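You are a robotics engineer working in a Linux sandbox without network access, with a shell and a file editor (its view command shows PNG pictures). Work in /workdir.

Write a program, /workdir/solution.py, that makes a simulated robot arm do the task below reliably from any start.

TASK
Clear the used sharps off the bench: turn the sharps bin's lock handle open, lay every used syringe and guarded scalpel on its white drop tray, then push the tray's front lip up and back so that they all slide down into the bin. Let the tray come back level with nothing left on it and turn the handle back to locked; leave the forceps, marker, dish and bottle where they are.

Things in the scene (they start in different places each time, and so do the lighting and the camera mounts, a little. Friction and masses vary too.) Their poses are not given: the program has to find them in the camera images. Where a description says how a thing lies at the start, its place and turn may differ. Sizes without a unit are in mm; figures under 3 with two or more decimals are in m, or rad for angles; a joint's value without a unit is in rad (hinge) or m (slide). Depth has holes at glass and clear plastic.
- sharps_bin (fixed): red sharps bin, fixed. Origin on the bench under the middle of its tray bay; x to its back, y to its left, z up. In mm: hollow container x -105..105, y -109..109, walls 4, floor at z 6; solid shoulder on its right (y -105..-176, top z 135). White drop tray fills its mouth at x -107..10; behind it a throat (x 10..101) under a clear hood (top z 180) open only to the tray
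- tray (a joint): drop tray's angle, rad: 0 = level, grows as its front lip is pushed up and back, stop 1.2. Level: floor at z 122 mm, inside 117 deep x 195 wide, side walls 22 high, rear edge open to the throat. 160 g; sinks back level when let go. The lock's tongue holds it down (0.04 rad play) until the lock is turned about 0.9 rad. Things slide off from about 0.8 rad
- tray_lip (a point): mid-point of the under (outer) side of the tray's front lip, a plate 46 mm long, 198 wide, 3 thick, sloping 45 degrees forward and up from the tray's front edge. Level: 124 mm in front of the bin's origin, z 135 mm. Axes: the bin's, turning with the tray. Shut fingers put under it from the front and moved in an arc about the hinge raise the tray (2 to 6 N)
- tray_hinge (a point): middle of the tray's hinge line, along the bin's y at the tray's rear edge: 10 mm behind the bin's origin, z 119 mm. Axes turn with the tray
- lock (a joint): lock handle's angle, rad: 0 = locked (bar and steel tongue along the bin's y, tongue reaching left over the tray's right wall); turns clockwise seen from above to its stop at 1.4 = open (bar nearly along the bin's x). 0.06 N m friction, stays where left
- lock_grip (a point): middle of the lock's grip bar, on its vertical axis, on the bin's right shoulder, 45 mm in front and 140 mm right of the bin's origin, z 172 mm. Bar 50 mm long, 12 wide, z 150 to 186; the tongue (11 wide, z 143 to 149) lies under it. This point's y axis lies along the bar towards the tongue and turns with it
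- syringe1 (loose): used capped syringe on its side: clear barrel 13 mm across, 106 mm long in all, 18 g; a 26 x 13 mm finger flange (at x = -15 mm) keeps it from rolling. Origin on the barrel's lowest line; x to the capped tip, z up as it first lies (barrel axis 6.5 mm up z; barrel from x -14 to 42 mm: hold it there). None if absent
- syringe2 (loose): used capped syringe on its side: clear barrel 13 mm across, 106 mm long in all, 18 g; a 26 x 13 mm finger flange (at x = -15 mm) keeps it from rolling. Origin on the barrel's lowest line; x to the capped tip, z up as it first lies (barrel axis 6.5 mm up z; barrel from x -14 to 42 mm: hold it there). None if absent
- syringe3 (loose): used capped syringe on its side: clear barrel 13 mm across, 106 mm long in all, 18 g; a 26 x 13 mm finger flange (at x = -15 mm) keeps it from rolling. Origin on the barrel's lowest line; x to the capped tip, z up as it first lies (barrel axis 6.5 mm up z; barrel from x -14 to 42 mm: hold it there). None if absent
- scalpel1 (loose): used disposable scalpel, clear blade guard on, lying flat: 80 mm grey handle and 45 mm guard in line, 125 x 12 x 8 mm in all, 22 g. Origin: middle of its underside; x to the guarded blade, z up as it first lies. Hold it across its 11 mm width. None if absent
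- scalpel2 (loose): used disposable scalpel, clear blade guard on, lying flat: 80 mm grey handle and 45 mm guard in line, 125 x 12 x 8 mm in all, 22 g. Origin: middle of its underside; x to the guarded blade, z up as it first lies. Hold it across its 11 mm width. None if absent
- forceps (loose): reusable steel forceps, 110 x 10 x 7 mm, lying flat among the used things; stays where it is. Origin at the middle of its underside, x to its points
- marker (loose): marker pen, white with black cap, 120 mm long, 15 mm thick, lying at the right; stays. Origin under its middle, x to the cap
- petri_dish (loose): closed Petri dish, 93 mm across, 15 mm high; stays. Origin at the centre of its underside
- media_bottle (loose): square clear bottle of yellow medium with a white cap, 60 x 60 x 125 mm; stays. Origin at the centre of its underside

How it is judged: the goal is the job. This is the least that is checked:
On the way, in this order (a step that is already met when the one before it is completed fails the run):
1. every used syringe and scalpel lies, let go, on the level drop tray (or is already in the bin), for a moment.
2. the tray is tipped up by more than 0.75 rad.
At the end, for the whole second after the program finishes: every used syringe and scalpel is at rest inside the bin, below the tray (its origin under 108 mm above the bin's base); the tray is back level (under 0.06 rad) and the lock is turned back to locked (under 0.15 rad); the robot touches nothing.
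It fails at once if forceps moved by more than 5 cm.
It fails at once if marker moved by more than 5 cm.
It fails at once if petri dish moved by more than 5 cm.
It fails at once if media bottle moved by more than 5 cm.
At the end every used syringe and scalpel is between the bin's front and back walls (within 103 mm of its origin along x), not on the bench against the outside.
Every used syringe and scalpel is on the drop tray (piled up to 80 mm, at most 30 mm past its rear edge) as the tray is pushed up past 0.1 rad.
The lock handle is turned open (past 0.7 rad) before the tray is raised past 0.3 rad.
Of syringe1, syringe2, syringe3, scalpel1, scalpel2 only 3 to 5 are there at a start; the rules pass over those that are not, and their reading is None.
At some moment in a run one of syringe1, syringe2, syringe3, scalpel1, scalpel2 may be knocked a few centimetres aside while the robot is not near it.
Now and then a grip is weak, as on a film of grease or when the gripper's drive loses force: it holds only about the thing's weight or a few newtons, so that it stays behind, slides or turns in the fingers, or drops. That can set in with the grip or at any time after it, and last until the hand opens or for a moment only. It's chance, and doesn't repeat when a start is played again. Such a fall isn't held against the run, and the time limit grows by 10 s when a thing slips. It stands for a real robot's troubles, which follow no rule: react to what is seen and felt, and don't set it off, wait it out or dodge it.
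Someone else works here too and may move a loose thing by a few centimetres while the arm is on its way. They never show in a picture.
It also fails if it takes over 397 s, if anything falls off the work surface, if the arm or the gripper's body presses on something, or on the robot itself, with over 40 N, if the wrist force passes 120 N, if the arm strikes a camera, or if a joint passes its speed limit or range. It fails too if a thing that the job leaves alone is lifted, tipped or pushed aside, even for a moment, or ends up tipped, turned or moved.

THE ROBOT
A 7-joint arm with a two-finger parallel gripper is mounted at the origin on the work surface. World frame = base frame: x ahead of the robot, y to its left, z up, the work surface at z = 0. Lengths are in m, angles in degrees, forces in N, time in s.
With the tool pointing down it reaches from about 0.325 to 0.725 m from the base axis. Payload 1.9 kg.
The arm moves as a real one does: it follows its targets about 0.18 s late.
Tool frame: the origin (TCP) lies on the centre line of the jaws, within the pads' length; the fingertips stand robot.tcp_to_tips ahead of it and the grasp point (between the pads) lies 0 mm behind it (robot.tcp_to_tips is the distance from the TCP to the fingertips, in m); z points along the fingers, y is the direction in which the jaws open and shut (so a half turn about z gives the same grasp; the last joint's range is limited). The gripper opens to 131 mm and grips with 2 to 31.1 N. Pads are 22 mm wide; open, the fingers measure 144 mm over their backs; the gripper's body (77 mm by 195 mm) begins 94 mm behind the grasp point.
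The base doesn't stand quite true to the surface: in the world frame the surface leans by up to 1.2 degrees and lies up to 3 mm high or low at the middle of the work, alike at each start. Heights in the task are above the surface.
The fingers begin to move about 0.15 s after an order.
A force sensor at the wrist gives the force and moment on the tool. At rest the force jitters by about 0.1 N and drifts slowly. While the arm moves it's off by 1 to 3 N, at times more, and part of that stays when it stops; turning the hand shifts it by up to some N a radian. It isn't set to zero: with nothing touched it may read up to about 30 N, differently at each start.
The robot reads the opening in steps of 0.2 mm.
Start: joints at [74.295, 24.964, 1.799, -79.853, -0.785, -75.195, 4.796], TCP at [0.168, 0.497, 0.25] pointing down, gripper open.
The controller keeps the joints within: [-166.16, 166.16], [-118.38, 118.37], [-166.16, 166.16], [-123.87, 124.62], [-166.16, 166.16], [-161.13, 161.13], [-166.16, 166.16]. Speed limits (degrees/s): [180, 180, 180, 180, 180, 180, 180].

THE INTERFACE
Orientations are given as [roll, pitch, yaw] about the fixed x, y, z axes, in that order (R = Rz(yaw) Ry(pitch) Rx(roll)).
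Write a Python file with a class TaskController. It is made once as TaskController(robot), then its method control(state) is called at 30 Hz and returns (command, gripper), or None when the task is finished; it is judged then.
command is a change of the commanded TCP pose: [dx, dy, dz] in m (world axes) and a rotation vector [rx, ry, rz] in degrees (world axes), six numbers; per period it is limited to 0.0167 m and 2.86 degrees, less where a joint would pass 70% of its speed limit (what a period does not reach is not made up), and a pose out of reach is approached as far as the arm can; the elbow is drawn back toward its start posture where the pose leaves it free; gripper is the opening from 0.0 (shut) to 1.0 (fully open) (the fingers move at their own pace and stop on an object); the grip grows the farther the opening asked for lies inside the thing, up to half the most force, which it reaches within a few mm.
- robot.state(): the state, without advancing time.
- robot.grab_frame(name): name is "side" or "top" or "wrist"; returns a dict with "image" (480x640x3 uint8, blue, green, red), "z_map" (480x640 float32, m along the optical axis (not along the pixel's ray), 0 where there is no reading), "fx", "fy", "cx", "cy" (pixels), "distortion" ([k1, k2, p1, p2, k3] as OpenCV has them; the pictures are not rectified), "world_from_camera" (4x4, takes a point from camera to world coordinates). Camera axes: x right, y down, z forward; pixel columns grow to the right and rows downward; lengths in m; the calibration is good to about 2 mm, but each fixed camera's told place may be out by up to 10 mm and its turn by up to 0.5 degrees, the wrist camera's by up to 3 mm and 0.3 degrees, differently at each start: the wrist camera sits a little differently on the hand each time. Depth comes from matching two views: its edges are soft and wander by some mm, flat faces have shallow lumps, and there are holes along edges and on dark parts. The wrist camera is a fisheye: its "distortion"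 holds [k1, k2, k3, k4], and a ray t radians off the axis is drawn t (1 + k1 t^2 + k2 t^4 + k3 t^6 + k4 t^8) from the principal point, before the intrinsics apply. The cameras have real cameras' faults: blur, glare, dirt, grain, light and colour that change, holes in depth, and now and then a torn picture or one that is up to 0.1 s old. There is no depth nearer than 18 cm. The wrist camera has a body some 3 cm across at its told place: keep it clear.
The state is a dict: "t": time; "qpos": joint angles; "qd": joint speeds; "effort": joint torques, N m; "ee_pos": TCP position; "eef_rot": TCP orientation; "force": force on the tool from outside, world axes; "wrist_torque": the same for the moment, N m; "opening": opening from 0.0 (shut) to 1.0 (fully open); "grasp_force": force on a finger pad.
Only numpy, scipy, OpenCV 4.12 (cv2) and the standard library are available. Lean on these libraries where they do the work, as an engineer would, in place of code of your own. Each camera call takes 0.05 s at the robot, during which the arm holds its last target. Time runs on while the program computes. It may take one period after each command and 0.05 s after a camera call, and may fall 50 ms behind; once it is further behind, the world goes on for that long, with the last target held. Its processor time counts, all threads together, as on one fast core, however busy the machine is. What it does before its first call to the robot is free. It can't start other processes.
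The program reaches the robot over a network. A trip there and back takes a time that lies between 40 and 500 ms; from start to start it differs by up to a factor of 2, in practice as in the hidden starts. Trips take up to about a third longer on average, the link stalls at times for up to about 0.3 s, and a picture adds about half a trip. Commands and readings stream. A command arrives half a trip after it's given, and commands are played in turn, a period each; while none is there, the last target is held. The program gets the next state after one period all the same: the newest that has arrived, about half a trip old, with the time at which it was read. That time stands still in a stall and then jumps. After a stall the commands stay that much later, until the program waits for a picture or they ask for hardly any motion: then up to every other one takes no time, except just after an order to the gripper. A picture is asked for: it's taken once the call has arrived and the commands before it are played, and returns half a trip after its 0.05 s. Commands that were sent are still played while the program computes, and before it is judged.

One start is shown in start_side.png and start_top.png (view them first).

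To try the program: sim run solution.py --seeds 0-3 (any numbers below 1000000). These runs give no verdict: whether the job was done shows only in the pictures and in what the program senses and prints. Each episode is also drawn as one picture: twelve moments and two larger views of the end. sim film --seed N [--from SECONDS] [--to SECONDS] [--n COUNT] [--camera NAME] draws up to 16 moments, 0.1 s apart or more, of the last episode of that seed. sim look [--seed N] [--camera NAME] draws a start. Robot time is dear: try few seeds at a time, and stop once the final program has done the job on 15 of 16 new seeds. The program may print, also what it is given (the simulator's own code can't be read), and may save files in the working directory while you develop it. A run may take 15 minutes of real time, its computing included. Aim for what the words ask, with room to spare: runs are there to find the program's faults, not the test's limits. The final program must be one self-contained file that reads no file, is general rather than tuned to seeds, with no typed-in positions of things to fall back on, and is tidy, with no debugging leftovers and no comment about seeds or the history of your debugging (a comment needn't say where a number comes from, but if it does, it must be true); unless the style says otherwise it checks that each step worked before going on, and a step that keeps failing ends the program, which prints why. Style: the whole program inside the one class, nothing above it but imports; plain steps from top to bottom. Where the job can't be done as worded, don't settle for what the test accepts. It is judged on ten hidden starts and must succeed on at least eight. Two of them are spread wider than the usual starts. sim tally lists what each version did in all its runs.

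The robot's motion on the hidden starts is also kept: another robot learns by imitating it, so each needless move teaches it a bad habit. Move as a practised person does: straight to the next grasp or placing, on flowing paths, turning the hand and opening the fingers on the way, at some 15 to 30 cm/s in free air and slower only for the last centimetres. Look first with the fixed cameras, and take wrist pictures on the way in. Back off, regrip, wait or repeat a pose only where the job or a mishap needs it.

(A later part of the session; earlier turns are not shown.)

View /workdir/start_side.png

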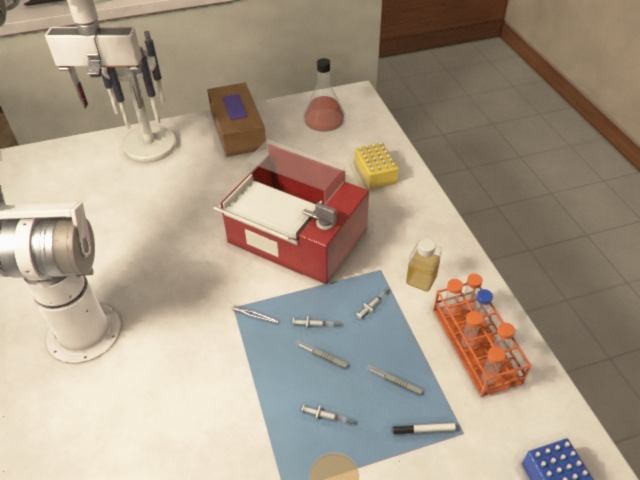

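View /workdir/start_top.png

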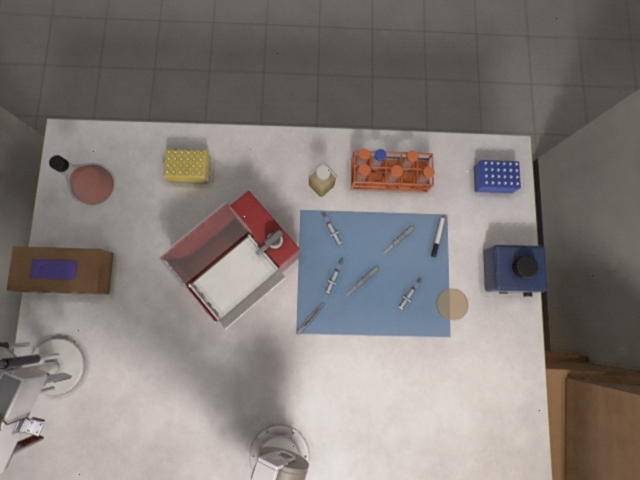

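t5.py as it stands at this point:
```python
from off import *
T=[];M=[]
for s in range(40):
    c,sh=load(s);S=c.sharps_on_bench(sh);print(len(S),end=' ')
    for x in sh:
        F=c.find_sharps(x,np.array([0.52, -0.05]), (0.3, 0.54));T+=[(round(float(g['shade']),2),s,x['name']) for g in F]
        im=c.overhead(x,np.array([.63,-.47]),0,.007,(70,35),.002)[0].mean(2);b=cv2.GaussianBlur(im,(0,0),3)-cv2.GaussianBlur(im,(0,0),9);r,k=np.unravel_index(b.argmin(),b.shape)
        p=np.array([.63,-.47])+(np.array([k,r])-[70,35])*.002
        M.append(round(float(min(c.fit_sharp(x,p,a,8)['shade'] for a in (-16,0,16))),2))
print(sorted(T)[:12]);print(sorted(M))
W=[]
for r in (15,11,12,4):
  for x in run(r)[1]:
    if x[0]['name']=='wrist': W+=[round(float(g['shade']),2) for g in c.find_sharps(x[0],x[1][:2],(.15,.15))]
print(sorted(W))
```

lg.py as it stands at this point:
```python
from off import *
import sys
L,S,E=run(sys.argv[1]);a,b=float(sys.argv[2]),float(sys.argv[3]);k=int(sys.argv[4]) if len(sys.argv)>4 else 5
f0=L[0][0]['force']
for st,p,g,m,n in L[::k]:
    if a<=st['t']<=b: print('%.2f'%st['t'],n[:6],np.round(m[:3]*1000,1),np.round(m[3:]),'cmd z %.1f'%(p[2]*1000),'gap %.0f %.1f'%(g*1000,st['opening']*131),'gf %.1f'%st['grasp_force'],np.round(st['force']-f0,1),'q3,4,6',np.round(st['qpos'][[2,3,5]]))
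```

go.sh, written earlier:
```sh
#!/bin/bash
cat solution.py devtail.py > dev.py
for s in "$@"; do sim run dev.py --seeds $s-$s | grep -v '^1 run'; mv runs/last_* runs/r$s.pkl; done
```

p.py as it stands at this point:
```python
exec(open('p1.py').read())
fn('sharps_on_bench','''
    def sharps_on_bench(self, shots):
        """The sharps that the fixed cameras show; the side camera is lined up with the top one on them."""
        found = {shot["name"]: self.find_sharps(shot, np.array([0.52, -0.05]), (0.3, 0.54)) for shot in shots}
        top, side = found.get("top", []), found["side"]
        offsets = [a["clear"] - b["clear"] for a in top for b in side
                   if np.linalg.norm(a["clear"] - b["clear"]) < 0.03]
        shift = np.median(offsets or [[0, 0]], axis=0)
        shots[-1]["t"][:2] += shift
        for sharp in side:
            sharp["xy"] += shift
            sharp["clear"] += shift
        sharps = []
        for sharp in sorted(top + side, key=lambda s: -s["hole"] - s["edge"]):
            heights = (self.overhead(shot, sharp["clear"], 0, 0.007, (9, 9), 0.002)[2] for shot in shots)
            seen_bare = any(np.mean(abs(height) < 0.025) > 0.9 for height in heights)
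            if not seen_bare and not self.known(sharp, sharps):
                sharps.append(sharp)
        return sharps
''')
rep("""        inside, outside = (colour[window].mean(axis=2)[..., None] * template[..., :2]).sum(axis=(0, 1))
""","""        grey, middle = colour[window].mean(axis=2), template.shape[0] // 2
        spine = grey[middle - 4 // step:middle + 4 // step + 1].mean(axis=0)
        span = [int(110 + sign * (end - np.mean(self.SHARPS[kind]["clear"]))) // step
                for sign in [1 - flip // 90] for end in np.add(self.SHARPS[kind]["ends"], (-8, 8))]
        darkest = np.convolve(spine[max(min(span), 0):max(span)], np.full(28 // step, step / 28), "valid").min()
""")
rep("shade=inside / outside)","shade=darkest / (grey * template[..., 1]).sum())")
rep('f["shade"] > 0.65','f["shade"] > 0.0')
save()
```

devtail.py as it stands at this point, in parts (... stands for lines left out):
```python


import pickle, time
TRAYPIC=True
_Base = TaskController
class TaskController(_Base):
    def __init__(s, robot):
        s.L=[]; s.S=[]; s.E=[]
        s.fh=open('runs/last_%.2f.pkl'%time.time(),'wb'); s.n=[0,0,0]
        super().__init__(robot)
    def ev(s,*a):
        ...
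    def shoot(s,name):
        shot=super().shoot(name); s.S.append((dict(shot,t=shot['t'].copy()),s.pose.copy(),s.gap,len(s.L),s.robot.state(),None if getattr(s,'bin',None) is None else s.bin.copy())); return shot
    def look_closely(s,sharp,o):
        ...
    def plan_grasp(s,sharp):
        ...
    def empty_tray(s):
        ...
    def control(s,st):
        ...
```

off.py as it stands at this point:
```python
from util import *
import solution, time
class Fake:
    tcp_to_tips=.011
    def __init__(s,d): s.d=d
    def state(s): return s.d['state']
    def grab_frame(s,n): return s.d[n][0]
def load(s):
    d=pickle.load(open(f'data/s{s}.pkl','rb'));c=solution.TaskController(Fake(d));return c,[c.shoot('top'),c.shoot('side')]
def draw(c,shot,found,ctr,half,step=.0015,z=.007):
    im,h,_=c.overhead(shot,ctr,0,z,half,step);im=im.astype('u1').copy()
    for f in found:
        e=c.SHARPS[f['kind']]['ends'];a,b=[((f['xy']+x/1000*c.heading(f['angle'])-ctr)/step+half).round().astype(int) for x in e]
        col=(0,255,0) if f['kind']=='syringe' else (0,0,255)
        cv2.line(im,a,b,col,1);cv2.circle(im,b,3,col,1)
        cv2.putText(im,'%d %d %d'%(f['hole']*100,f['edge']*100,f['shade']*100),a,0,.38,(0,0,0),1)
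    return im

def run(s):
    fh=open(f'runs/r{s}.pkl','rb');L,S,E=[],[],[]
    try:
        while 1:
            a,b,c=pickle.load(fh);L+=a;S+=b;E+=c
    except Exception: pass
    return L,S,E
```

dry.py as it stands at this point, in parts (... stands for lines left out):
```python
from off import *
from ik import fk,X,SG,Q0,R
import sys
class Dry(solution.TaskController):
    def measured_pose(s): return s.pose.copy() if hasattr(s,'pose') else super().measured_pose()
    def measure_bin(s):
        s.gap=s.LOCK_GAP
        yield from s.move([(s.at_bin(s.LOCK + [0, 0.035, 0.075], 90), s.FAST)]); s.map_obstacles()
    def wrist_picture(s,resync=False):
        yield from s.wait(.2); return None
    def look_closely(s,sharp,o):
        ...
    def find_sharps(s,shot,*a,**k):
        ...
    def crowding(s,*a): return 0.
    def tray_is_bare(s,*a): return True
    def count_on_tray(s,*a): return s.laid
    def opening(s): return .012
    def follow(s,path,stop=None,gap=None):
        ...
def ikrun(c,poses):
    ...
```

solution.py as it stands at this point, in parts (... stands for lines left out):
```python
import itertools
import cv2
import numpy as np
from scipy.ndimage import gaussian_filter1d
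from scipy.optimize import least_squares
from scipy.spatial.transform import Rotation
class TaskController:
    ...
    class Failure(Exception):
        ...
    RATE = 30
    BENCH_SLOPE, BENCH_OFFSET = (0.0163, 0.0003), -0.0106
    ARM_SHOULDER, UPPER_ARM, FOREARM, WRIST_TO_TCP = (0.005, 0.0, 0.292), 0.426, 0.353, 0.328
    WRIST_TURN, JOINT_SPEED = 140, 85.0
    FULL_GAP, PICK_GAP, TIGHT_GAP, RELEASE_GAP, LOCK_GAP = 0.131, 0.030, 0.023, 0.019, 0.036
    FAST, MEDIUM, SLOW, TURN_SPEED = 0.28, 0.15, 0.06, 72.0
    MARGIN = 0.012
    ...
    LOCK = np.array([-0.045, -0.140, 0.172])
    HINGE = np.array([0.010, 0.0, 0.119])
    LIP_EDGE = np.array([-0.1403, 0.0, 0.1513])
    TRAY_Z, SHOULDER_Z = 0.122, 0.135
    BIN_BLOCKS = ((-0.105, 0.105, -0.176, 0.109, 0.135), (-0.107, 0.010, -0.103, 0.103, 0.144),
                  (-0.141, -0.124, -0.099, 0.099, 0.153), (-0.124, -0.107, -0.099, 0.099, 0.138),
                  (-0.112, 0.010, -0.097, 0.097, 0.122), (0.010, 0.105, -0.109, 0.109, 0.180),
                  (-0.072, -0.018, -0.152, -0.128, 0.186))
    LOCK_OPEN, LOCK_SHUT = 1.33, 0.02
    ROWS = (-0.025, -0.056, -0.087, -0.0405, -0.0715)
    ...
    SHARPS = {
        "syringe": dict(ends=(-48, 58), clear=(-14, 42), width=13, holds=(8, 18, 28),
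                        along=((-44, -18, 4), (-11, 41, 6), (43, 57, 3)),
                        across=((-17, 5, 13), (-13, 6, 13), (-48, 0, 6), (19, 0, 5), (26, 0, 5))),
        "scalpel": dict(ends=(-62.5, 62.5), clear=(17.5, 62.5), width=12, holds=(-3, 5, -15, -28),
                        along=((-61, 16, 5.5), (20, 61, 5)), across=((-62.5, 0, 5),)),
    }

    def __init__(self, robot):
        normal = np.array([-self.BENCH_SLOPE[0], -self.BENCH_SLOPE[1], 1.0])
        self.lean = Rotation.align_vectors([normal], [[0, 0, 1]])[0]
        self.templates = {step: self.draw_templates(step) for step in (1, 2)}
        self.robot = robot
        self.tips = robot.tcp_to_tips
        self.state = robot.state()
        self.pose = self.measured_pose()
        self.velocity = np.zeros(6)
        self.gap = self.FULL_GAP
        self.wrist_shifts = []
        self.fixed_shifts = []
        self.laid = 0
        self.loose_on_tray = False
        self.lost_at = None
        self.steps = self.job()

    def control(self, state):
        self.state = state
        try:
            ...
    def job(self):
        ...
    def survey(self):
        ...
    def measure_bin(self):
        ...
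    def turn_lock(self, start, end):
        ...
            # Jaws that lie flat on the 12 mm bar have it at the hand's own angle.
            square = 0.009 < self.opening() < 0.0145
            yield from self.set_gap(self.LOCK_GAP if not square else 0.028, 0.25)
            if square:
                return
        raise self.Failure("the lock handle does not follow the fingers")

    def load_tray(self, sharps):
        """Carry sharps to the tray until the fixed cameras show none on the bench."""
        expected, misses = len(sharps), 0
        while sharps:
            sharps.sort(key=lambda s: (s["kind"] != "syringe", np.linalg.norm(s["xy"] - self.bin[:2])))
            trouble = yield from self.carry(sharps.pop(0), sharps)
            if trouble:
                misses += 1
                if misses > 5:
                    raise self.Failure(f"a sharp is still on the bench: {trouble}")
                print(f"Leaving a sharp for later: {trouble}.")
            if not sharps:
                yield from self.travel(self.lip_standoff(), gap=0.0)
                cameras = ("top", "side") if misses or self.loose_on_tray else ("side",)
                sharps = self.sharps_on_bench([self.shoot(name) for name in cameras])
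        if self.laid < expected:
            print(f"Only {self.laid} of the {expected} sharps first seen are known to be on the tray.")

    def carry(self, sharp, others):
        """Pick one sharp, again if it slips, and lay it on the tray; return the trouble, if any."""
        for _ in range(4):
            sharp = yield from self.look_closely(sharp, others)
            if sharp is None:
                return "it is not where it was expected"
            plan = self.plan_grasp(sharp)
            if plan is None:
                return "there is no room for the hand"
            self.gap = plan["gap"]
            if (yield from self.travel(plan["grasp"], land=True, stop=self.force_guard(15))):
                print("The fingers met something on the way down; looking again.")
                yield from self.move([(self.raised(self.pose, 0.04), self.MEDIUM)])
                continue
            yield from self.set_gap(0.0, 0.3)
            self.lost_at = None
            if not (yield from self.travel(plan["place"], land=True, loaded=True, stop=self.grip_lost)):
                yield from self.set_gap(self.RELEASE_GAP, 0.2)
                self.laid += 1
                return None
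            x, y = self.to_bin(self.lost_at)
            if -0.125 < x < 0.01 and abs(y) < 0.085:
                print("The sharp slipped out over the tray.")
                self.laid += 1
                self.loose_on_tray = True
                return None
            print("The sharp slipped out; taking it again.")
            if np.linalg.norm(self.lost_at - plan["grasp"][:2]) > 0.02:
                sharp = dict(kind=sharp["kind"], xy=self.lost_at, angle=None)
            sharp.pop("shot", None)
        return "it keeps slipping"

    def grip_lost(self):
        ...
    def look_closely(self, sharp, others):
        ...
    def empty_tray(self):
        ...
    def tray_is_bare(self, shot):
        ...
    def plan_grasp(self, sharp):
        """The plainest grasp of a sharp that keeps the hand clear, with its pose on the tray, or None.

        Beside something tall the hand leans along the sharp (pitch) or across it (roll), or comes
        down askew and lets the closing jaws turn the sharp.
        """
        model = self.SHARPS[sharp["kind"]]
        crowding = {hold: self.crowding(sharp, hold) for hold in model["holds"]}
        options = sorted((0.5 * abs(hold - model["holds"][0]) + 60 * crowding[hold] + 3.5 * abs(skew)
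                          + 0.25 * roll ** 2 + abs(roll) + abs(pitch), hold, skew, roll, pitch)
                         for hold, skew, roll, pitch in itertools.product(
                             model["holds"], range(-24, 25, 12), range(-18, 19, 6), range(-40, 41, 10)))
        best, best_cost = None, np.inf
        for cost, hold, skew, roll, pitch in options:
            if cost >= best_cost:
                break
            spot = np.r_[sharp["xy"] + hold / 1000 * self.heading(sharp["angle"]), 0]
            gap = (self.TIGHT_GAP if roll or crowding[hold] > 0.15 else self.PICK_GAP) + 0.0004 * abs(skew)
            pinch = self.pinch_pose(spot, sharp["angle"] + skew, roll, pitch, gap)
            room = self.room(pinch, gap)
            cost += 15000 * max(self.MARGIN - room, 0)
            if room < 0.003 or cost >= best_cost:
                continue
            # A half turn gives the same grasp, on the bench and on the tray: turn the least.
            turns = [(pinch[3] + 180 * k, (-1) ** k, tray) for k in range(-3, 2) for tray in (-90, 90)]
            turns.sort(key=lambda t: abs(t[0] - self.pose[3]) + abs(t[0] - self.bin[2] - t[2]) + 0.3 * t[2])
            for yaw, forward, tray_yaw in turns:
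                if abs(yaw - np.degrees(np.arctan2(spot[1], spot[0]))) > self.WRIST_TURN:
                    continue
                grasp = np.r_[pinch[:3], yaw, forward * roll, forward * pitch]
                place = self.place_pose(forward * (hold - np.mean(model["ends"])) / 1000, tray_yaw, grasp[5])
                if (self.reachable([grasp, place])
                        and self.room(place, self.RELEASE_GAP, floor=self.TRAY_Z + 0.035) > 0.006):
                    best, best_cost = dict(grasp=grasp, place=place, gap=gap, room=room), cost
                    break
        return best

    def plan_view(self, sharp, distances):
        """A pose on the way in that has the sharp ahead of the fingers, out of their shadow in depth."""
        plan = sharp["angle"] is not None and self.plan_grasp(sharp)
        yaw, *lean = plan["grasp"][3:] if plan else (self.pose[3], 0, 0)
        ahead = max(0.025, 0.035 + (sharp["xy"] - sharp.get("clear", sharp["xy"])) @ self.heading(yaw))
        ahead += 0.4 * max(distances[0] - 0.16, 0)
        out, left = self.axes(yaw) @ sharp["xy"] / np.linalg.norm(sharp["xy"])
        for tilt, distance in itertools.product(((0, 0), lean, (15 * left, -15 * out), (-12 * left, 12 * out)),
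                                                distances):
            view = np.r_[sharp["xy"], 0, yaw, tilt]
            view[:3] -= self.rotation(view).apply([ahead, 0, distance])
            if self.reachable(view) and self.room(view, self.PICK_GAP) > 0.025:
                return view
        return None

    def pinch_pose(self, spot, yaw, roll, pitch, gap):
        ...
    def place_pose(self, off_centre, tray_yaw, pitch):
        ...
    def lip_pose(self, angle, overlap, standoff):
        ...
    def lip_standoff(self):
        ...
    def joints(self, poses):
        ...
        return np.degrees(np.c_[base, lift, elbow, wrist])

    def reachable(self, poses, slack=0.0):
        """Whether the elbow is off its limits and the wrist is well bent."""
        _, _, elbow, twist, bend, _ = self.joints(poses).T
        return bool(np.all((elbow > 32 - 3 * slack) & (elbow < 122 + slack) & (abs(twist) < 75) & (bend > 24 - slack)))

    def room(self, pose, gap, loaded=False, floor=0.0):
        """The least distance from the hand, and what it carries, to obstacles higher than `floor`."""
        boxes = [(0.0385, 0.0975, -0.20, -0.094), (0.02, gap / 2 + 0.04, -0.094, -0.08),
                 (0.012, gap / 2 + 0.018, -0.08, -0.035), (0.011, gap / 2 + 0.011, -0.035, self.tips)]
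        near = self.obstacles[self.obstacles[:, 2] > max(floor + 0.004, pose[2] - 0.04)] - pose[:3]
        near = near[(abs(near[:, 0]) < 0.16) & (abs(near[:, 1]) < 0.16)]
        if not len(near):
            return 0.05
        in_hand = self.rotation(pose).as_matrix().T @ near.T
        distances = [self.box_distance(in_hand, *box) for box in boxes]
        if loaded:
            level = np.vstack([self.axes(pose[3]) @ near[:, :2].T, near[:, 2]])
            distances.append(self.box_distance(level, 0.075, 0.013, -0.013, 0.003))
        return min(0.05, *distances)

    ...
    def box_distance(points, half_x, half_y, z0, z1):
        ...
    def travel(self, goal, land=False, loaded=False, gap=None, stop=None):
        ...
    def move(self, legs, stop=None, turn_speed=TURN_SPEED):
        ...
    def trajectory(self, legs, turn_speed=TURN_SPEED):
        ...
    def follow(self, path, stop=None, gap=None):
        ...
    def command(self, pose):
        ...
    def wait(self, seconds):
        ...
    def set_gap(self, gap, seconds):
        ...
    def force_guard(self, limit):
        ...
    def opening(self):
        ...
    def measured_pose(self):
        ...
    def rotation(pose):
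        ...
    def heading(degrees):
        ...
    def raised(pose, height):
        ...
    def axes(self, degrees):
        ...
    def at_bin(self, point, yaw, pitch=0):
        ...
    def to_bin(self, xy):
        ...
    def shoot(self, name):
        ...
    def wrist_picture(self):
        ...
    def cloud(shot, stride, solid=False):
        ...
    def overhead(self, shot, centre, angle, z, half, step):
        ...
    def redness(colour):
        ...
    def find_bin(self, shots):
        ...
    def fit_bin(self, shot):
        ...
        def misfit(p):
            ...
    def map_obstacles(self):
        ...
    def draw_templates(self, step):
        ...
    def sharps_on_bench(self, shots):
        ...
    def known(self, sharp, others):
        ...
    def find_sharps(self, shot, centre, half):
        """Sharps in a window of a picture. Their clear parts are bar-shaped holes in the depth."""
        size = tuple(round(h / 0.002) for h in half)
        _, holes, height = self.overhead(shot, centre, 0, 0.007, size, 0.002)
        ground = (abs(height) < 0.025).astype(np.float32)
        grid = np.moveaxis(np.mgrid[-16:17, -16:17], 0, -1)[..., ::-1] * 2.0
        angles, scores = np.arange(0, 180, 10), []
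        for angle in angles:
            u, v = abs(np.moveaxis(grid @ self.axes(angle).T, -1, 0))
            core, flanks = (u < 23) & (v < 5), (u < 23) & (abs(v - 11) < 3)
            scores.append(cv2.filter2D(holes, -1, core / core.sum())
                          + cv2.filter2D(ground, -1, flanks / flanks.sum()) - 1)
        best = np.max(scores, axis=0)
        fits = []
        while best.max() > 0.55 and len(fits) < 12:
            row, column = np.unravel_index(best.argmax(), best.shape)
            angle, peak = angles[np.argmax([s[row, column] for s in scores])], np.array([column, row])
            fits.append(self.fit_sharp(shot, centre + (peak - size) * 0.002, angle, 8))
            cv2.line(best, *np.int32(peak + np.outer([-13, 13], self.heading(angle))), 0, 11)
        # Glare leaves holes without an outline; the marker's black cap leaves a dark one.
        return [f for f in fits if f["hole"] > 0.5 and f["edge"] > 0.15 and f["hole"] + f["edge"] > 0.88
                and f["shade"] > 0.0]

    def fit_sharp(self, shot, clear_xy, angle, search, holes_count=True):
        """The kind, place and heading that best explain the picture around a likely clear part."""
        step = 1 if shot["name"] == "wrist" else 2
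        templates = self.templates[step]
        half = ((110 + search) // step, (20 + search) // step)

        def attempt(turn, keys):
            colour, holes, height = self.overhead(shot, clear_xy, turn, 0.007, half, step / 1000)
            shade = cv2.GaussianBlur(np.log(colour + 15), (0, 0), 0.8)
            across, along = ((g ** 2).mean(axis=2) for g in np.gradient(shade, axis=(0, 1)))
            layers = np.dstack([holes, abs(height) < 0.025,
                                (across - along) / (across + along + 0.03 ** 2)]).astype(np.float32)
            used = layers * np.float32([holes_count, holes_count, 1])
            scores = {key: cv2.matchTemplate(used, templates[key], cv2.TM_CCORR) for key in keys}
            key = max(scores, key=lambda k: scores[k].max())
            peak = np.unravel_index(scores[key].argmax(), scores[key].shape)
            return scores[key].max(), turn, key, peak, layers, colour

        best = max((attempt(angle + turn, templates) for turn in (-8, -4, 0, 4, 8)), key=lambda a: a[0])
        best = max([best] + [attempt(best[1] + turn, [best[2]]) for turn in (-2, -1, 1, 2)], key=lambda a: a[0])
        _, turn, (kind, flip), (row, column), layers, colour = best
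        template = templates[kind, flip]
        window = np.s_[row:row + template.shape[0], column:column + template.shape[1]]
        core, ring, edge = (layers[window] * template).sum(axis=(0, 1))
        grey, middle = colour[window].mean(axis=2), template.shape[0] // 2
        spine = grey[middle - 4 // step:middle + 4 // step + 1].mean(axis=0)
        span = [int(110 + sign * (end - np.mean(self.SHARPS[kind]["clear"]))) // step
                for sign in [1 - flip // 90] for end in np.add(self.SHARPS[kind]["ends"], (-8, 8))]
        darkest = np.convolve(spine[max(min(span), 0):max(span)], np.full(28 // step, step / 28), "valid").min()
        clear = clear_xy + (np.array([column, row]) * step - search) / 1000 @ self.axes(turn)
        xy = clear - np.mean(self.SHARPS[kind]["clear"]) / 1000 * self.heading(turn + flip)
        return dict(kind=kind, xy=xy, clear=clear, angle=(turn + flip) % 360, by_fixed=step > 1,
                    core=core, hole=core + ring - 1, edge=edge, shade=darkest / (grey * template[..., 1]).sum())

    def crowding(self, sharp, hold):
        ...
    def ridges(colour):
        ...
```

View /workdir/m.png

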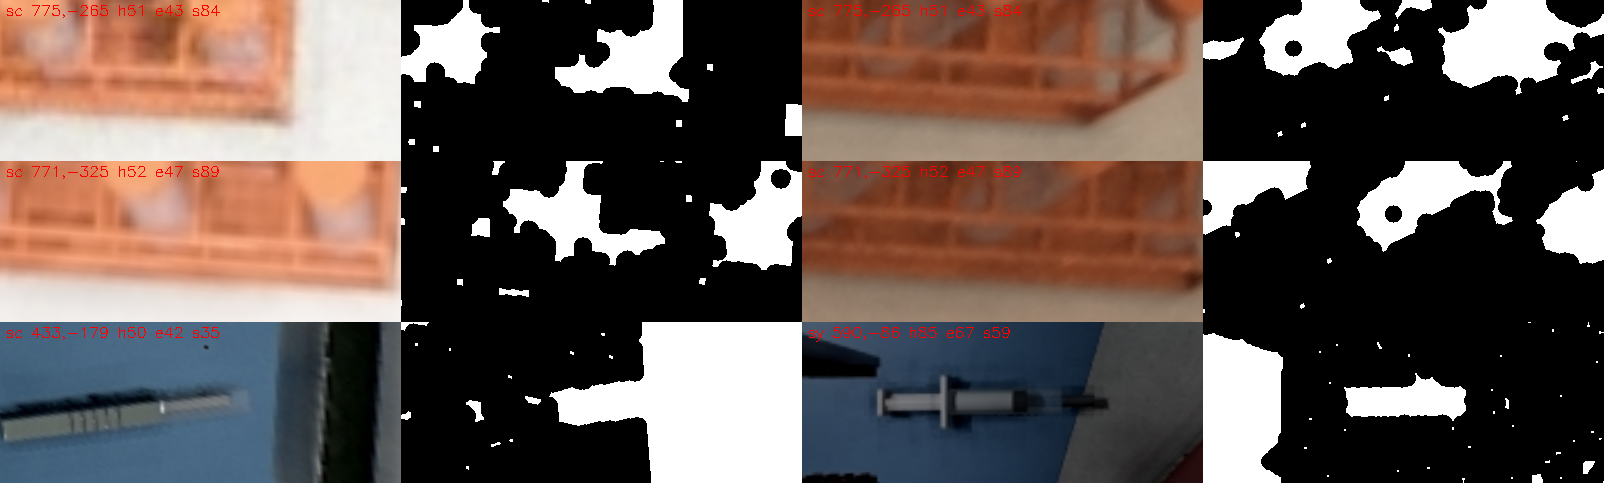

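```bash
cd /workdir; cat > p.py <<'E'
exec(open('p1.py').read())
fn('fit_sharp','''
    def fit_sharp(self, shot, near, angle, search, holes_count=True):
        """The kind, place and heading that best explain the picture around a likely clear part."""
        step = 1 if shot["name"] == "wrist" else 2
        templates = self.templates[step]

        def attempt(turn, keys):
            colour, holes, height = self.overhead(shot, near, turn, 0.007,
                                                  ((110 + search) // step, (20 + search) // step), step / 1000)
            shade = cv2.GaussianBlur(np.log(colour + 15), (0, 0), 0.8)
            across, along = ((g ** 2).mean(axis=2) for g in np.gradient(shade, axis=(0, 1)))
            layers = np.float32(np.dstack([holes, abs(height) < 0.025,
                                           (across - along) / (across + along + 0.03 ** 2)]))
            used = layers * np.float32([holes_count, holes_count, 1])
            scores = {key: cv2.matchTemplate(used, templates[key], cv2.TM_CCORR) for key in keys}
            key = max(scores, key=lambda k: scores[k].max())
            row, column = np.unravel_index(scores[key].argmax(), scores[key].shape)
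            window = np.s_[row:row + 40 // step + 1, column:column + 220 // step + 1]
            clear = near + (np.array([column, row]) * step - search) / 1000 @ self.axes(turn)
            return scores[key].max(), turn, key, clear, layers[window], colour[window].mean(axis=2)

        best = max((attempt(angle + turn, templates) for turn in (-5, 0, 5)), key=lambda a: a[0])
        for turn in (4, 4, 2, 1):
            best = max(best, *(attempt(best[1] + t, [best[2]]) for t in (-turn, turn)), key=lambda a: a[0])
        _, turn, (kind, flip), clear, layers, grey = best
        model, template = self.SHARPS[kind], templates[kind, flip]
        core, ring, edge = (layers * template).sum(axis=(0, 1))
        x = np.arange(-110, 111, step) * (1 - flip // 90) + np.mean(model["clear"])
        body = (x > model["ends"][0] - 8) & (x < model["ends"][1] + 8)
        spine = grey[16 // step:24 // step + 1, body].mean(axis=0)
        darkest = np.convolve(spine, np.full(28 // step, step / 28), "valid").min()
        return dict(kind=kind, angle=(turn + flip) % 360, clear=clear, by_fixed=step > 1,
                    xy=clear - np.mean(model["clear"]) / 1000 * self.heading(turn + flip),
                    core=core, hole=core + ring - 1, edge=edge,
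                    raised=1 - layers[:, body, :2].sum(axis=2).mean(),
                    shade=darkest / (grey * template[..., 1]).sum())
''')
i=s.index("        # Glare leaves holes");j=s.index("    def fit_sharp")
s=s[:i]+'''        # Glare leaves holes with no outline, tubes stand in a rack, and the marker has a black cap.
        return [f for f in fits if f["hole"] > 0.5 and f["edge"] > 0.15 and f["hole"] + f["edge"] > 0.88
                and f["raised"] < 0.2 and f["shade"] > 0.45]

'''+s[j:]
fn('load_tray','''
    def load_tray(self, sharps):
        """Carry sharps to the tray until the fixed cameras show none on the bench."""
        expected, troubles = len(sharps), []
        while sharps:
            sharps.sort(key=lambda s: (s["kind"] != "syringe", np.linalg.norm(s["xy"] - self.bin[:2])))
            sharp = sharps.pop(0)
            trouble = yield from self.carry(sharp, sharps)
            if trouble:
                print(f"Leaving a sharp for later: {trouble}.")
                troubles.append((sharp, trouble))
                if len(troubles) > 5:
                    raise self.Failure(f"a sharp is still on the bench: {trouble}")
            if not sharps:
                yield from self.travel(self.lip_standoff(), gap=0.0)
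                cameras = ("top", "side") if troubles or self.loose_on_tray else ("side",)
                sharps = self.sharps_on_bench([self.shoot(name) for name in cameras])
                if self.laid >= expected:
                    # With all accounted for, what a close look did not confirm is a trick of the light.
                    unconfirmed = [sharp for sharp, trouble in troubles if trouble == self.NOT_THERE]
                    sharps = [sharp for sharp in sharps if not self.known(sharp, unconfirmed)]
        if self.laid < expected:
            print(f"Only {self.laid} of the {expected} sharps first seen are known to be on the tray.")
''')
rep('return "it is not where it was expected"','return self.NOT_THERE')
rep("    def __init__(self","    NOT_THERE = \"it is not where it was expected\"\n\n    def __init__(self")
rep('dict(kind=sharp["kind"], xy=self.lost_at, angle=None)','dict(kind=sharp["kind"], xy=self.lost_at, clear=self.lost_at, angle=None)')
rep('sharp.get("clear", sharp["xy"])','sharp["clear"]')
save()
E
python3 p.py; cat > t5.py <<'E'
from off import *
T=[]
for s in range(40):
    c,sh=load(s);S=c.sharps_on_bench(sh);print(len(S),end=' ')
    for x in sh:
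        F=c.find_sharps(x,np.array([0.52, -0.05]), (0.3, 0.54));T+=[(round(float(g['raised']),2),s,x['name']) for g in F]
print(sorted(T)[-12:],len(T))
E
OMP_NUM_THREADS=1 python3 t5.py; sed -i "s/s.S.append((dict(shot,t=shot\['t'\].copy())/s.S.append((dict(shot,t=shot['t'].copy(),depth=shot['depth'].astype('f2'))/; s/TRAYPIC=True/TRAYPIC=False/" devtail.py; sed -i "s/^    return L,S,E/    for x in S: x[0]['depth']=x[0]['depth'].astype('f4')\n    return L,S,E/" off.py; ./go.sh 15 11 36
```

```text
3 5 5 5 3 5 5 4 4 6 5 3 5 5 3 4 4 4 5 5 3 3 4 3 5 3 5 4 4 3 4 5 4 3 4 4 4 3 3 3 [(0.0, 38, 'top'), (0.0, 38, 'top'), (0.0, 38, 'top'), (0.0, 39, 'side'), (0.0, 39, 'side'), (0.0, 39, 'side'), (0.0, 39, 'top'), (0.0, 39, 'top'), (0.0, 39, 'top'), (0.03, 18, 'top'), (0.09, 9, 'top'), (0.11, 18, 'top')] 323
seed 15: stopped at 17.22 s: the force at the wrist passed 120 N (17.22 s, 1.69 s of it while the program computed)
  peaks (forces smoothed over 0.04 s; joint_speed as a share of its limit): {'wrist_N': 120.23, 'joint_speed': 0.46}
  printed:
    11.8 syringe d [-5.  0.] -2 h0.68 e0.45 s0.82 room 18 [ 22.   6. -10.] 0.032600000000000004 [0.01, 0.01, 0.13]
seed 15 drawn, picture: /workdir/pics/film_50_15.png
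seed 11: ran (50.37 s, 1.95 s of it while the program computed)
  peaks (forces smoothed over 0.04 s; joint_speed as a share of its limit): {'wrist_N': 15.97, 'joint_speed': 0.44}; upsets: ['scalpel2 knocked at 24.9 s']
  printed:
    12.4 syringe d [3. 0.] -2 h0.89 e0.68 s0.83 room 50 [-79.  -0.  -0.] 0.03 [0.0, 0.01, 0.02]
    21.4 syringe d [4. 3.] -1 h0.81 e0.68 s0.94 room 50 [-97.   0.   0.] 0.03 [0.01, 0.01, 0.1]
    29.4 scalpel d [60. 10.] 0 h0.85 e0.66 s0.95 room 50 [-107.   -0.   -0.] 0.03 [0.01, 0.0, 0.01, 0.0]
    TRAY 2 6568 -0.0013823821600959475
    Done: 3 sharps are in the bin and it is locked.
    {'measure_bin': 3, 'turn_lock': 17, 'load_tray': 16, 'empty_tray': 4, 'move': 8, '': 1} shift [[4.0, 0.0], [4.0, 3.0]] wrist [0.9, 0.3, 1.1, 1.3]
seed 11 drawn, picture: /workdir/pics/film_51_11.png
seed 36: ran (59.7 s, 2.18 s of it while the program computed)
  peaks (forces smoothed over 0.04 s; joint_speed as a share of its limit): {'wrist_N': 11.22, 'joint_speed': 0.42}; upsets: ['syringe2 knocked at 53.6 s']
  printed:
    11.5 syringe d [-1.  1.] -1 h0.89 e0.53 s0.80 room 13 [102.   0.  30.] 0.03 [0.02, 0.02, 0.01]
    21.8 syringe d [-3.  4.] -2 h0.85 e0.68 s0.79 room 50 [-22.  -0.  -0.] 0.03 [0.01, 0.01, 0.01]
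    30.3 scalpel d [-2.  2.] 1 h0.89 e0.61 s0.53 room 50 [-96.  -0.  -0.] 0.03 [0.03, 0.0, 0.08, 0.06]
    38.4 scalpel d [-2.  2.] -2 h0.81 e0.68 s0.99 room 50 [-17.  -0.  -0.] 0.03 [0.0, 0.01, 0.01, 0.01]
    TRAY 6 6574 -0.003872540069505658
    Done: 4 sharps are in the bin and it is locked.
    {'measure_bin': 3, 'turn_lock': 11, 'load_tray': 11, 'empty_tray': 3, 'move': 7, '': 1} shift [[-1.0, 1.0], [-3.0, 4.0], [-3.0, 2.0], [-1.0, 4.0]] wrist [0.8, 0.6, 0.0, 0.9, 0.1]
seed 36 drawn, picture: /workdir/pics/film_52_36.png
```

```bash
cd /workdir; python3 lg.py 15 13.2 17.3 3; sim film --seed 15 --from 14 --to 17.2 --n 8 --camera side
```

View /workdir/pics/film_50_15.png

```text
13.26 load_t [496.4   0.1  53.5] [22.  5. -9.] cmd z 14.6 gap 33 32.6 gf 0.0 [ 0.9 -0.9  0.4] q3,4,6 [  -1. -105.  -36.]
13.36 load_t [498.3   0.6  39.3] [22.  6. -9.] cmd z 14.2 gap 33 32.6 gf 0.0 [ 0.1 -0.9  0.6] q3,4,6 [   0. -106.  -34.]
13.46 load_t [499.1   1.   28.9] [ 22.   6. -10.] cmd z 14.2 gap 0 32.6 gf 0.0 [ 0.2 -0.7  0.1] q3,4,6 [   1. -106.  -32.]
13.56 load_t [499.5   1.6  22. ] [ 22.   6. -10.] cmd z 14.2 gap 0 32.6 gf 0.0 [ 0.1 -1.  -0.4] q3,4,6 [   1. -106.  -31.]
13.66 load_t [499.8   2.   17.8] [ 22.   6. -10.] cmd z 14.2 gap 0 32.6 gf 0.0 [ 0.6 -0.7  0. ] q3,4,6 [   1. -107.  -31.]
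13.76 load_t [500.    2.1  15.7] [ 22.   6. -10.] cmd z 14.2 gap 0 32.6 gf 0.0 [ 0.3 -0.6  0.1] q3,4,6 [   2. -107.  -30.]
13.93 load_t [500.1   2.2  14.7] [ 22.   6. -10.] cmd z 15.0 gap 0 31.1 gf 0.0 [ 0.5 -0.4  0.5] q3,4,6 [   2. -107.  -30.]
14.03 load_t [500.    2.2  14.5] [ 22.   6. -10.] cmd z 19.5 gap 0 14.4 gf 0.2 [ 0.5 -0.6  0.3] q3,4,6 [   2. -107.  -30.]
14.13 load_t [500.    2.2  14.5] [ 22.   6. -10.] cmd z 31.6 gap 0 12.4 gf 15.5 [ 0.3 -0.3  1.2] q3,4,6 [   2. -107.  -30.]
14.23 load_t [500.    2.2  14.5] [ 22.   6. -10.] cmd z 52.2 gap 0 12.4 gf 15.5 [ 0.2 -0.3  1.6] q3,4,6 [   2. -107.  -30.]
14.33 load_t [500.    2.2  14.5] [ 22.   6. -10.] cmd z 78.3 gap 0 12.4 gf 15.6 [ 0.2 -0.2  1.7] q3,4,6 [   2. -107.  -30.]
14.43 load_t [499.    2.2  14.9] [ 22.   6. -10.] cmd z 106.2 gap 0 12.4 gf 15.5 [ 0.4 -0.1  0.1] q3,4,6 [   2. -107.  -30.]
14.53 load_t [498.    2.1  20.5] [ 22.   6. -10.] cmd z 134.2 gap 0 12.4 gf 15.5 [ 0.1 -1.  -0.3] q3,4,6 [   2. -107.  -31.]
14.63 load_t [498.6   1.9  33.9] [ 22.   6. -10.] cmd z 161.3 gap 0 12.4 gf 15.5 [ 0.7 -0.7 -0.7] q3,4,6 [   1. -106.  -33.]
14.72 load_t [499.1   2.   52.2] [ 22.   6. -10.] cmd z 183.1 gap 0 12.4 gf 15.5 [ 1.1 -1.5  0.1] q3,4,6 [   1. -106.  -35.]
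14.82 load_t [499.6   2.1  76.9] [ 22.   6. -10.] cmd z 194.9 gap 0 12.4 gf 15.5 [ 0.4 -0.5  0.9] q3,4,6 [   0. -105.  -39.]
14.93 load_t [500.    2.1 106.2] [ 22.   6. -10.] cmd z 197.7 gap 0 12.4 gf 15.5 [ 1.4 -1.4  0. ] q3,4,6 [  -0. -103.  -43.]
15.03 load_t [500.2   2.1 133.8] [ 22.   6. -10.] cmd z 196.8 gap 0 12.4 gf 15.5 [ 1.3 -0.5  0.2] q3,4,6 [  -1. -102.  -47.]
15.12 load_t [499.5   2.1 157.2] [ 21.   6. -10.] cmd z 195.7 gap 0 12.4 gf 15.5 [ 1.  -0.6 -0.4] q3,4,6 [  -1. -100.  -50.]
15.23 load_t [502.    3.7 179.5] [ 20.   6. -10.] cmd z 194.5 gap 0 12.4 gf 15.5 [-0.7 -0.7  0.2] q3,4,6 [ -2. -99. -53.]
15.32 load_t [505.6   7.5 190.5] [ 17.   6. -10.] cmd z 193.4 gap 0 12.4 gf 15.5 [-1.  -2.1  0.7] q3,4,6 [ -2. -98. -54.]
15.43 load_t [511.5  13.6 195.6] [ 12.   5. -10.] cmd z 192.2 gap 0 12.4 gf 15.5 [-1.4 -2.1  2. ] q3,4,6 [ -4. -97. -54.]
15.53 load_t [518.7  20.8 196.6] [  6.   5. -10.] cmd z 191.1 gap 0 12.4 gf 15.5 [-2.2 -1.5  0.5] q3,4,6 [ -5. -96. -53.]
15.63 load_t [526.   28.1 195.8] [  1.   5. -10.] cmd z 189.8 gap 0 12.4 gf 15.5 [-2.6 -0.7 -0.2] q3,4,6 [ -6. -95. -52.]
15.73 load_t [533.5  35.3 194.7] [-5.  4. -9.] cmd z 188.6 gap 0 12.4 gf 15.6 [-1.9 -2.1 -0.1] q3,4,6 [ -7. -94. -52.]
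15.83 load_t [542.2  42.8 193.7] [-10.   4. -10.] cmd z 187.2 gap 0 12.4 gf 15.5 [ 0.7  0.1 -0.1] q3,4,6 [ -9. -93. -52.]
15.93 load_t [550.   50.4 192.6] [-16.   3. -10.] cmd z 185.8 gap 0 12.4 gf 15.5 [-0.1 -2.1  0. ] q3,4,6 [-10. -91. -52.]
16.03 load_t [558.7  58.6 191.1] [-22.   3. -10.] cmd z 184.1 gap 0 12.4 gf 15.5 [-1.4 -2.8  0.1] q3,4,6 [-11. -89. -53.]
16.12 load_t [565.7  65.2 189.9] [-27.   3. -10.] cmd z 180.2 gap 0 12.4 gf 15.5 [-0.8 -1.4 -0.7] q3,4,6 [-12. -87. -54.]
16.23 load_t [570.5  70.7 189. ] [-34.   1.  -9.] cmd z 172.2 gap 0 12.4 gf 26.8 [-13.9  -3.6  11.3] q3,4,6 [-14. -84. -57.]
16.33 load_t [578.   74.6 190.5] [-41.   0.  -9.] cmd z 161.3 gap 0 12.2 gf 30.5 [-16.2  -5.4  15. ] q3,4,6 [-15. -80. -60.]
16.43 load_t [595.6  87.1 188.5] [-47.   1. -10.] cmd z 151.3 gap 0 12.4 gf 18.0 [ 0.1 -3.   2. ] q3,4,6 [-15. -76. -61.]
16.53 load_t [604.9 101.6 183.1] [-54.   1. -10.] cmd z 144.2 gap 0 12.4 gf 17.1 [-1.7 -1.6  0.9] q3,4,6 [-15. -72. -64.]
16.62 load_t [605.8 103.1 181.9] [-59.  -1. -10.] cmd z 139.9 gap 0 12.2 gf 34.1 [-18.1  -4.   16.3] q3,4,6 [-15. -69. -67.]
16.73 load_t [604.8 103.3 181.8] [-63.  -2. -10.] cmd z 137.7 gap 0 12.2 gf 57.2 [-39.9  -3.1  45.9] q3,4,6 [-16. -67. -70.]
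16.83 load_t [604.8 101.9 177.2] [-65.  -2. -10.] cmd z 137.2 gap 0 12.0 gf 61.3 [-45.3  -7.   50.1] q3,4,6 [-15. -67. -70.]
16.93 load_t [605.  101.2 175. ] [-66.  -2. -11.] cmd z 137.2 gap 19 12.0 gf 81.6 [-58.7  -6.   72.2] q3,4,6 [-15. -67. -70.]
picture: /workdir/pics/part_2_15.png
```

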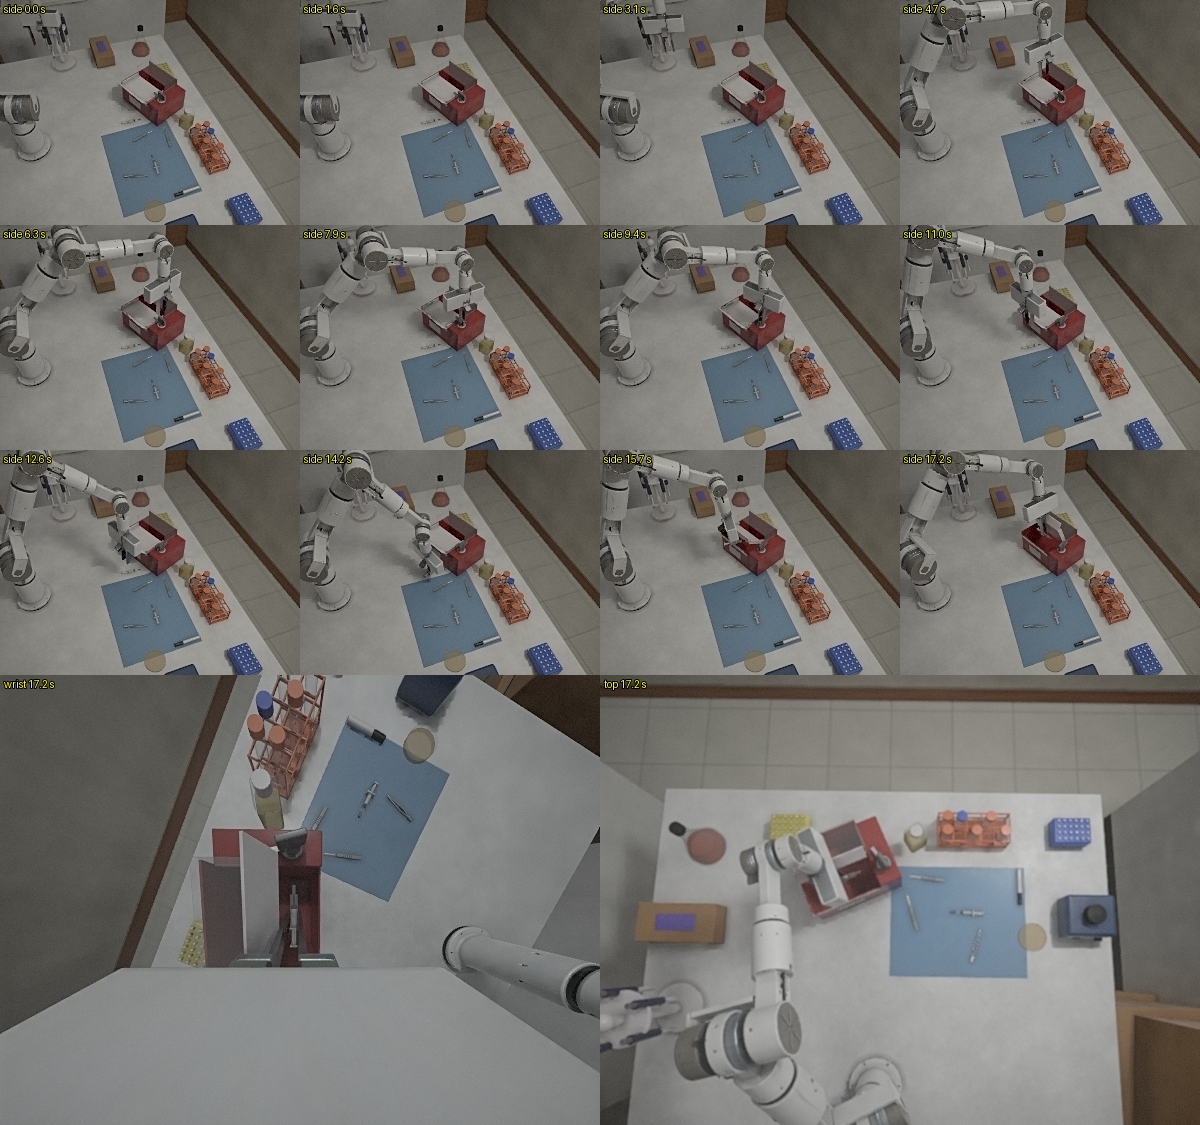

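```bash
cd /workdir; cat > p.py <<'E'
exec(open('p1.py').read())
rep('and f["raised"] < 0.2 and','and (f["raised"] < 0.06 or f["hole"] > 0.7) and')
fn('travel','''
    def travel(self, goal, land=False, gap=None, stop=None):
        """Go to a pose on the lowest arc that is clear; `land` comes down on it slowly."""
        width = max(self.gap, 0.013)
        leave = self.way_out(width)
        start = leave[-1][0] if leave else self.pose
        arrive = [(self.raised(goal, 0.016), self.MEDIUM), (goal, self.SLOW)] if land else [(goal, self.FAST)]
        bend = []
        x, y = self.to_bin(start[:2])
        if self.load and y < -0.125 and np.interp(-0.125, [y, 0], [x, -0.057]) > -0.135:
            # Pass in front of the shoulder, so that a slipping sharp cannot land on it.
            corner = self.at_bin([-0.135, -0.125, 0], 0)[:2]
            done, left = np.linalg.norm(corner - start[:2]), np.linalg.norm(goal[:2] - corner)
            bend = [np.r_[corner, 0, start[3:] + (goal - start)[3:] * done / (done + left)]]
        ends = np.array([self.pose, start, goal])
        at_ends = np.c_[[max(self.room(end, width), 0.002) for end in ends]]
        rises, falls = ([low] + [h for h in (0.09, 0.13, 0.17, 0.20, 0.22, 0.25) if h > low + 0.01]
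                        for low in (start[2] + 0.03 * bool(leave), goal[2] + 0.045 * land))
        best_spare, best = -np.inf, None
        for rise, fall in sorted(itertools.product(rises, falls), key=sum):
            tops = [self.raised(start, rise - start[2]), *(self.raised(b, max(rise, fall)) for b in bend),
                    self.raised(goal, fall - goal[2])]
            path = self.trajectory(leave + [(top, self.FAST) for top in tops] + arrive)
            # Straight above an end the hand is as free as it is there; the margin grows from that.
            aside = np.linalg.norm((path - ends[:, None]) * [1, 1, 0, 0.001, 0.002, 0.002], axis=2)
            margins = np.minimum((0.3 * aside + at_ends - 0.003).min(axis=0), self.MARGIN)
            first = np.argmax(path[:, 2] > start[2] + 0.005) if len(leave) > 1 else 0
            spare = 0.0 if self.reachable(path, slack=4) else -0.02
            for index in range(len(path) - 1, first, -2):
                if spare > best_spare and aside[:, index].min() > 0.002:
                    spare = min(spare, self.room(path[index], width) - margins[index])
            if spare > best_spare:
                best_spare, best = spare, path
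            if spare >= 0:
                break
        if best_spare < -0.025:
            raise self.Failure("there is no clear way for the hand")
        return (yield from self.follow(best, stop, gap))

    def way_out(self, width):
        """The first legs out of a tight place: up, and aside if the sharp in the hand is under something."""
        if not self.load and self.room(self.pose, width) > self.MARGIN:
            return []
        up = self.raised(self.pose, 0.02 if self.load else 0.015)
        if self.load and self.room(up, width) < 0.005:
            shifts = sorted((distance - 2 * min(self.room(pose, width), self.MARGIN + 0.003), tuple(pose))
                            for distance in (0.02, 0.035, 0.05, 0.07, 0.09) for angle in range(0, 360, 30)
                            for pose in [up + np.r_[distance * self.heading(angle), 0, 0, 0, 0]]
                            if self.reachable(pose, slack=2) and self.room(pose, width) > 0.008
                            and self.room((pose + up) / 2, width) > self.room(up, width) - 0.001)
            if shifts:
                return [(up, 2 * self.SLOW), (np.array(shifts[0][1]), self.MEDIUM)]
        return [(up, 2 * self.SLOW)]
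''')
rep("def room(self, pose, gap, loaded=False, floor=0.0)","def room(self, pose, gap, floor=0.0)")
rep("""        if loaded:
            level = np.vstack([self.axes(pose[3]) @ near[:, :2].T, near[:, 2]])
            distances.append(self.box_distance(level, 0.075, 0.013, -0.013, 0.003))
""","""        if self.load:
            level = np.vstack([self.axes(pose[3]) @ near[:, :2].T - [[np.mean(self.load)], [0]], near[:, 2]])
            distances.append(self.box_distance(level, np.ptp(self.load) / 2 + 0.004, 0.013, -0.013, 0.003))
""")
rep("        self.lost_at = None\n        self.steps","        self.load = None\n        self.lost_at = None\n        self.steps")
rep("""                place = self.place_pose(forward * (hold - np.mean(model["ends"])) / 1000, tray_yaw, grasp[5])
""","""                load = tuple(forward * np.subtract(model["ends"], hold) / 1000)
                place = self.place_pose(-np.mean(load), tray_yaw, grasp[5])
""")
rep("gap=gap, room=room)","gap=gap, load=load, room=room)")
rep("""            self.lost_at = None
            if not (yield from self.travel(plan["place"], land=True, loaded=True, stop=self.grip_lost)):
                yield from self.set_gap(self.RELEASE_GAP, 0.2)
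                self.laid += 1
                return None
""","""            if (yield from self.deliver(plan)):
                self.laid += 1
                return None
""")
fn('grip_lost','''
    def deliver(self, plan):
        """Take the gripped sharp to its place and let go; return False if it slips out on the way."""
        self.load, self.lost_at = plan["load"], None
        for _ in range(3):
            pressed = self.force_guard(30)
            stopped = yield from self.travel(plan["place"], land=True, stop=lambda: self.grip_lost() or pressed())
            if not stopped or self.lost_at is not None:
                self.load = None
                yield from self.set_gap(self.RELEASE_GAP, 0.0 if stopped else 0.2)
                return not stopped
            print("The hand met something on the way to the tray; coming in higher.")
            plan["place"][2] += 0.012
            yield from self.move([(self.raised(self.pose, 0.05), self.MEDIUM)])
        raise self.Failure("the way to the tray is blocked")

    def grip_lost(self):
        if self.opening() < 0.0035:
            self.lost_at = self.measured_pose()[:2]
        return self.lost_at is not None
''')
save()
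E
python3 p.py; sed -i 's/def wrist_picture(s,resync=False)/def wrist_picture(s)/' dry.py; OMP_NUM_THREADS=1 python3 dry.py 15 17 33 12 36 4 25 | grep -v Done; ./go.sh 15
```

```text
15 T 47 qmin [ -24.   10.  -13. -115.  -11.  -86. -110.] qmax [ 74.  53.  13. -49.  15. -23.  92.] qd [34. 35. 24. 75. 33. 83. 83.]
    -11/25 -11/18 -11/22 11/12 -5/20(0.13s) 7/21 50/12 5/21 8/20 16/12 4/20 6/22 12/21 10/19 14/19 -11/25 -10/25 -11/23 -11/18 -11/24
17 T 47 qmin [ -26.   10.  -13. -118.   -9.  -81. -124.] qmax [ 74.  58.  14. -52.  21. -25.   5.] qd [37. 35. 30. 74. 49. 81. 66.]
    -11/25 -11/18 -11/24 50/12 3/24 7/22 32/12 5/22 8/19 12/12 5/19 6/19 50/12 15/19 15/19 -11/25 -9/25 -11/23 -11/18 -11/24
33 T 40 qmin [ -27.    4.  -15. -123.   -7.  -84. -106.] qmax [ 74.  54.  13. -70.  21. -32.  93.] qd [36. 49. 27. 74. 15. 75. 83.]
    -11/25 -11/18 -11/22 15/12 5/22 8/24 50/12 5/20 8/19 28/12 5/22 7/20 -11/25 -7/25 -11/23 -11/18 -11/24
12 T 56 qmin [ -37.    5.  -16. -123.   -7.  -75. -105.] qmax [ 74.  59.  18. -56.  11. -35. 103.] qd [36. 35. 21. 55. 29. 59. 80.]
    -11/25 -11/18 -11/23 14/12 6/22 8/22 50/12 3/20 8/19 50/12 4/21 6/21 50/12 16/22 15/22 17/12 12/22 14/20 -11/25 -5/25 -11/23 -11/18 -11/24
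36 T 51 qmin [ -33.    5.  -11. -123.  -32.  -84. -107.] qmax [ 74.  61.  13. -44.   8. -31. 106.] qd [61. 34. 47. 64. 40. 70. 78.]
    -11/25 -11/18 -10/21 17/12 6/22 7/24 50/12 5/22 8/22 49/12 5/22 7/19 50/12 17/22 17/19 -11/25 -7/25 -10/23 -11/18 -11/24
4 T 42 qmin [ -29.    4.  -33. -124.  -17.  -75.  -95.] qmax [ 74.  52.  14. -53.   5. -29. 119.] qd [55. 32. 33. 53. 23. 83. 88.]
    -11/25 -11/18 -11/24 14/12 5/22 7/22 50/12 4/22 8/24 50/12 5/20 6/20 -11/25 -5/25 -11/23 -11/18 -11/24
25 T 42 qmin [ -46.    8.  -11. -118.  -10.  -84. -128.] qmax [ 74.  59.  14. -53.  21. -24.  73.] qd [35. 36. 17. 75. 48. 81. 86.]
    -11/25 -11/18 -10/21 50/12 3/21 7/22 18/12 4/22 8/21 50/12 4/21 5/19 -11/25 -9/25 -10/23 -11/18 -11/24
seed 15: ran (57.29 s, 3.03 s of it while the program computed)
  peaks (forces smoothed over 0.04 s; joint_speed as a share of its limit): {'wrist_N': 11.0, 'joint_speed': 0.46}; upsets: ['scalpel1 knocked at 32.9 s']
  printed:
    11.7 syringe d [-5.  0.] -2 h0.69 e0.43 s0.82 room 18 [ 22.   6. -10.] 0.032600000000000004 [0.0, 0.0, 0.17]
    20.3 syringe d [-3. -1.] -1 h0.79 e0.67 s0.86 room 50 [-93.  -0.  -0.] 0.023 [0.17, 0.17, 0.04]
    28.3 scalpel d [-6. -1.] 0 h0.91 e0.71 s0.93 room 22 [17.  0.  0.] 0.03 [0.0, 0.0, 0.01, 0.01]
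    35.5 scalpel d [ 65. -30.] -1 h0.78 e0.63 s0.74 room 10 [-97.  12.  10.] 0.023 [0.02, 0.02, 0.0, 0.01]
    TRAY 26 6526 0.00033651961598663786
    Done: 4 sharps are in the bin and it is locked.
    {'measure_bin': 3, 'turn_lock': 11, 'load_tray': 10, 'empty_tray': 3, 'move': 7, '': 1} shift [[-5.0, -0.0], [-3.0, -1.0], [-6.0, -1.0]] wrist [-3.2, -2.7, -2.9, -2.5, -1.6]
seed 15 drawn, picture: /workdir/pics/film_53_15.png
```

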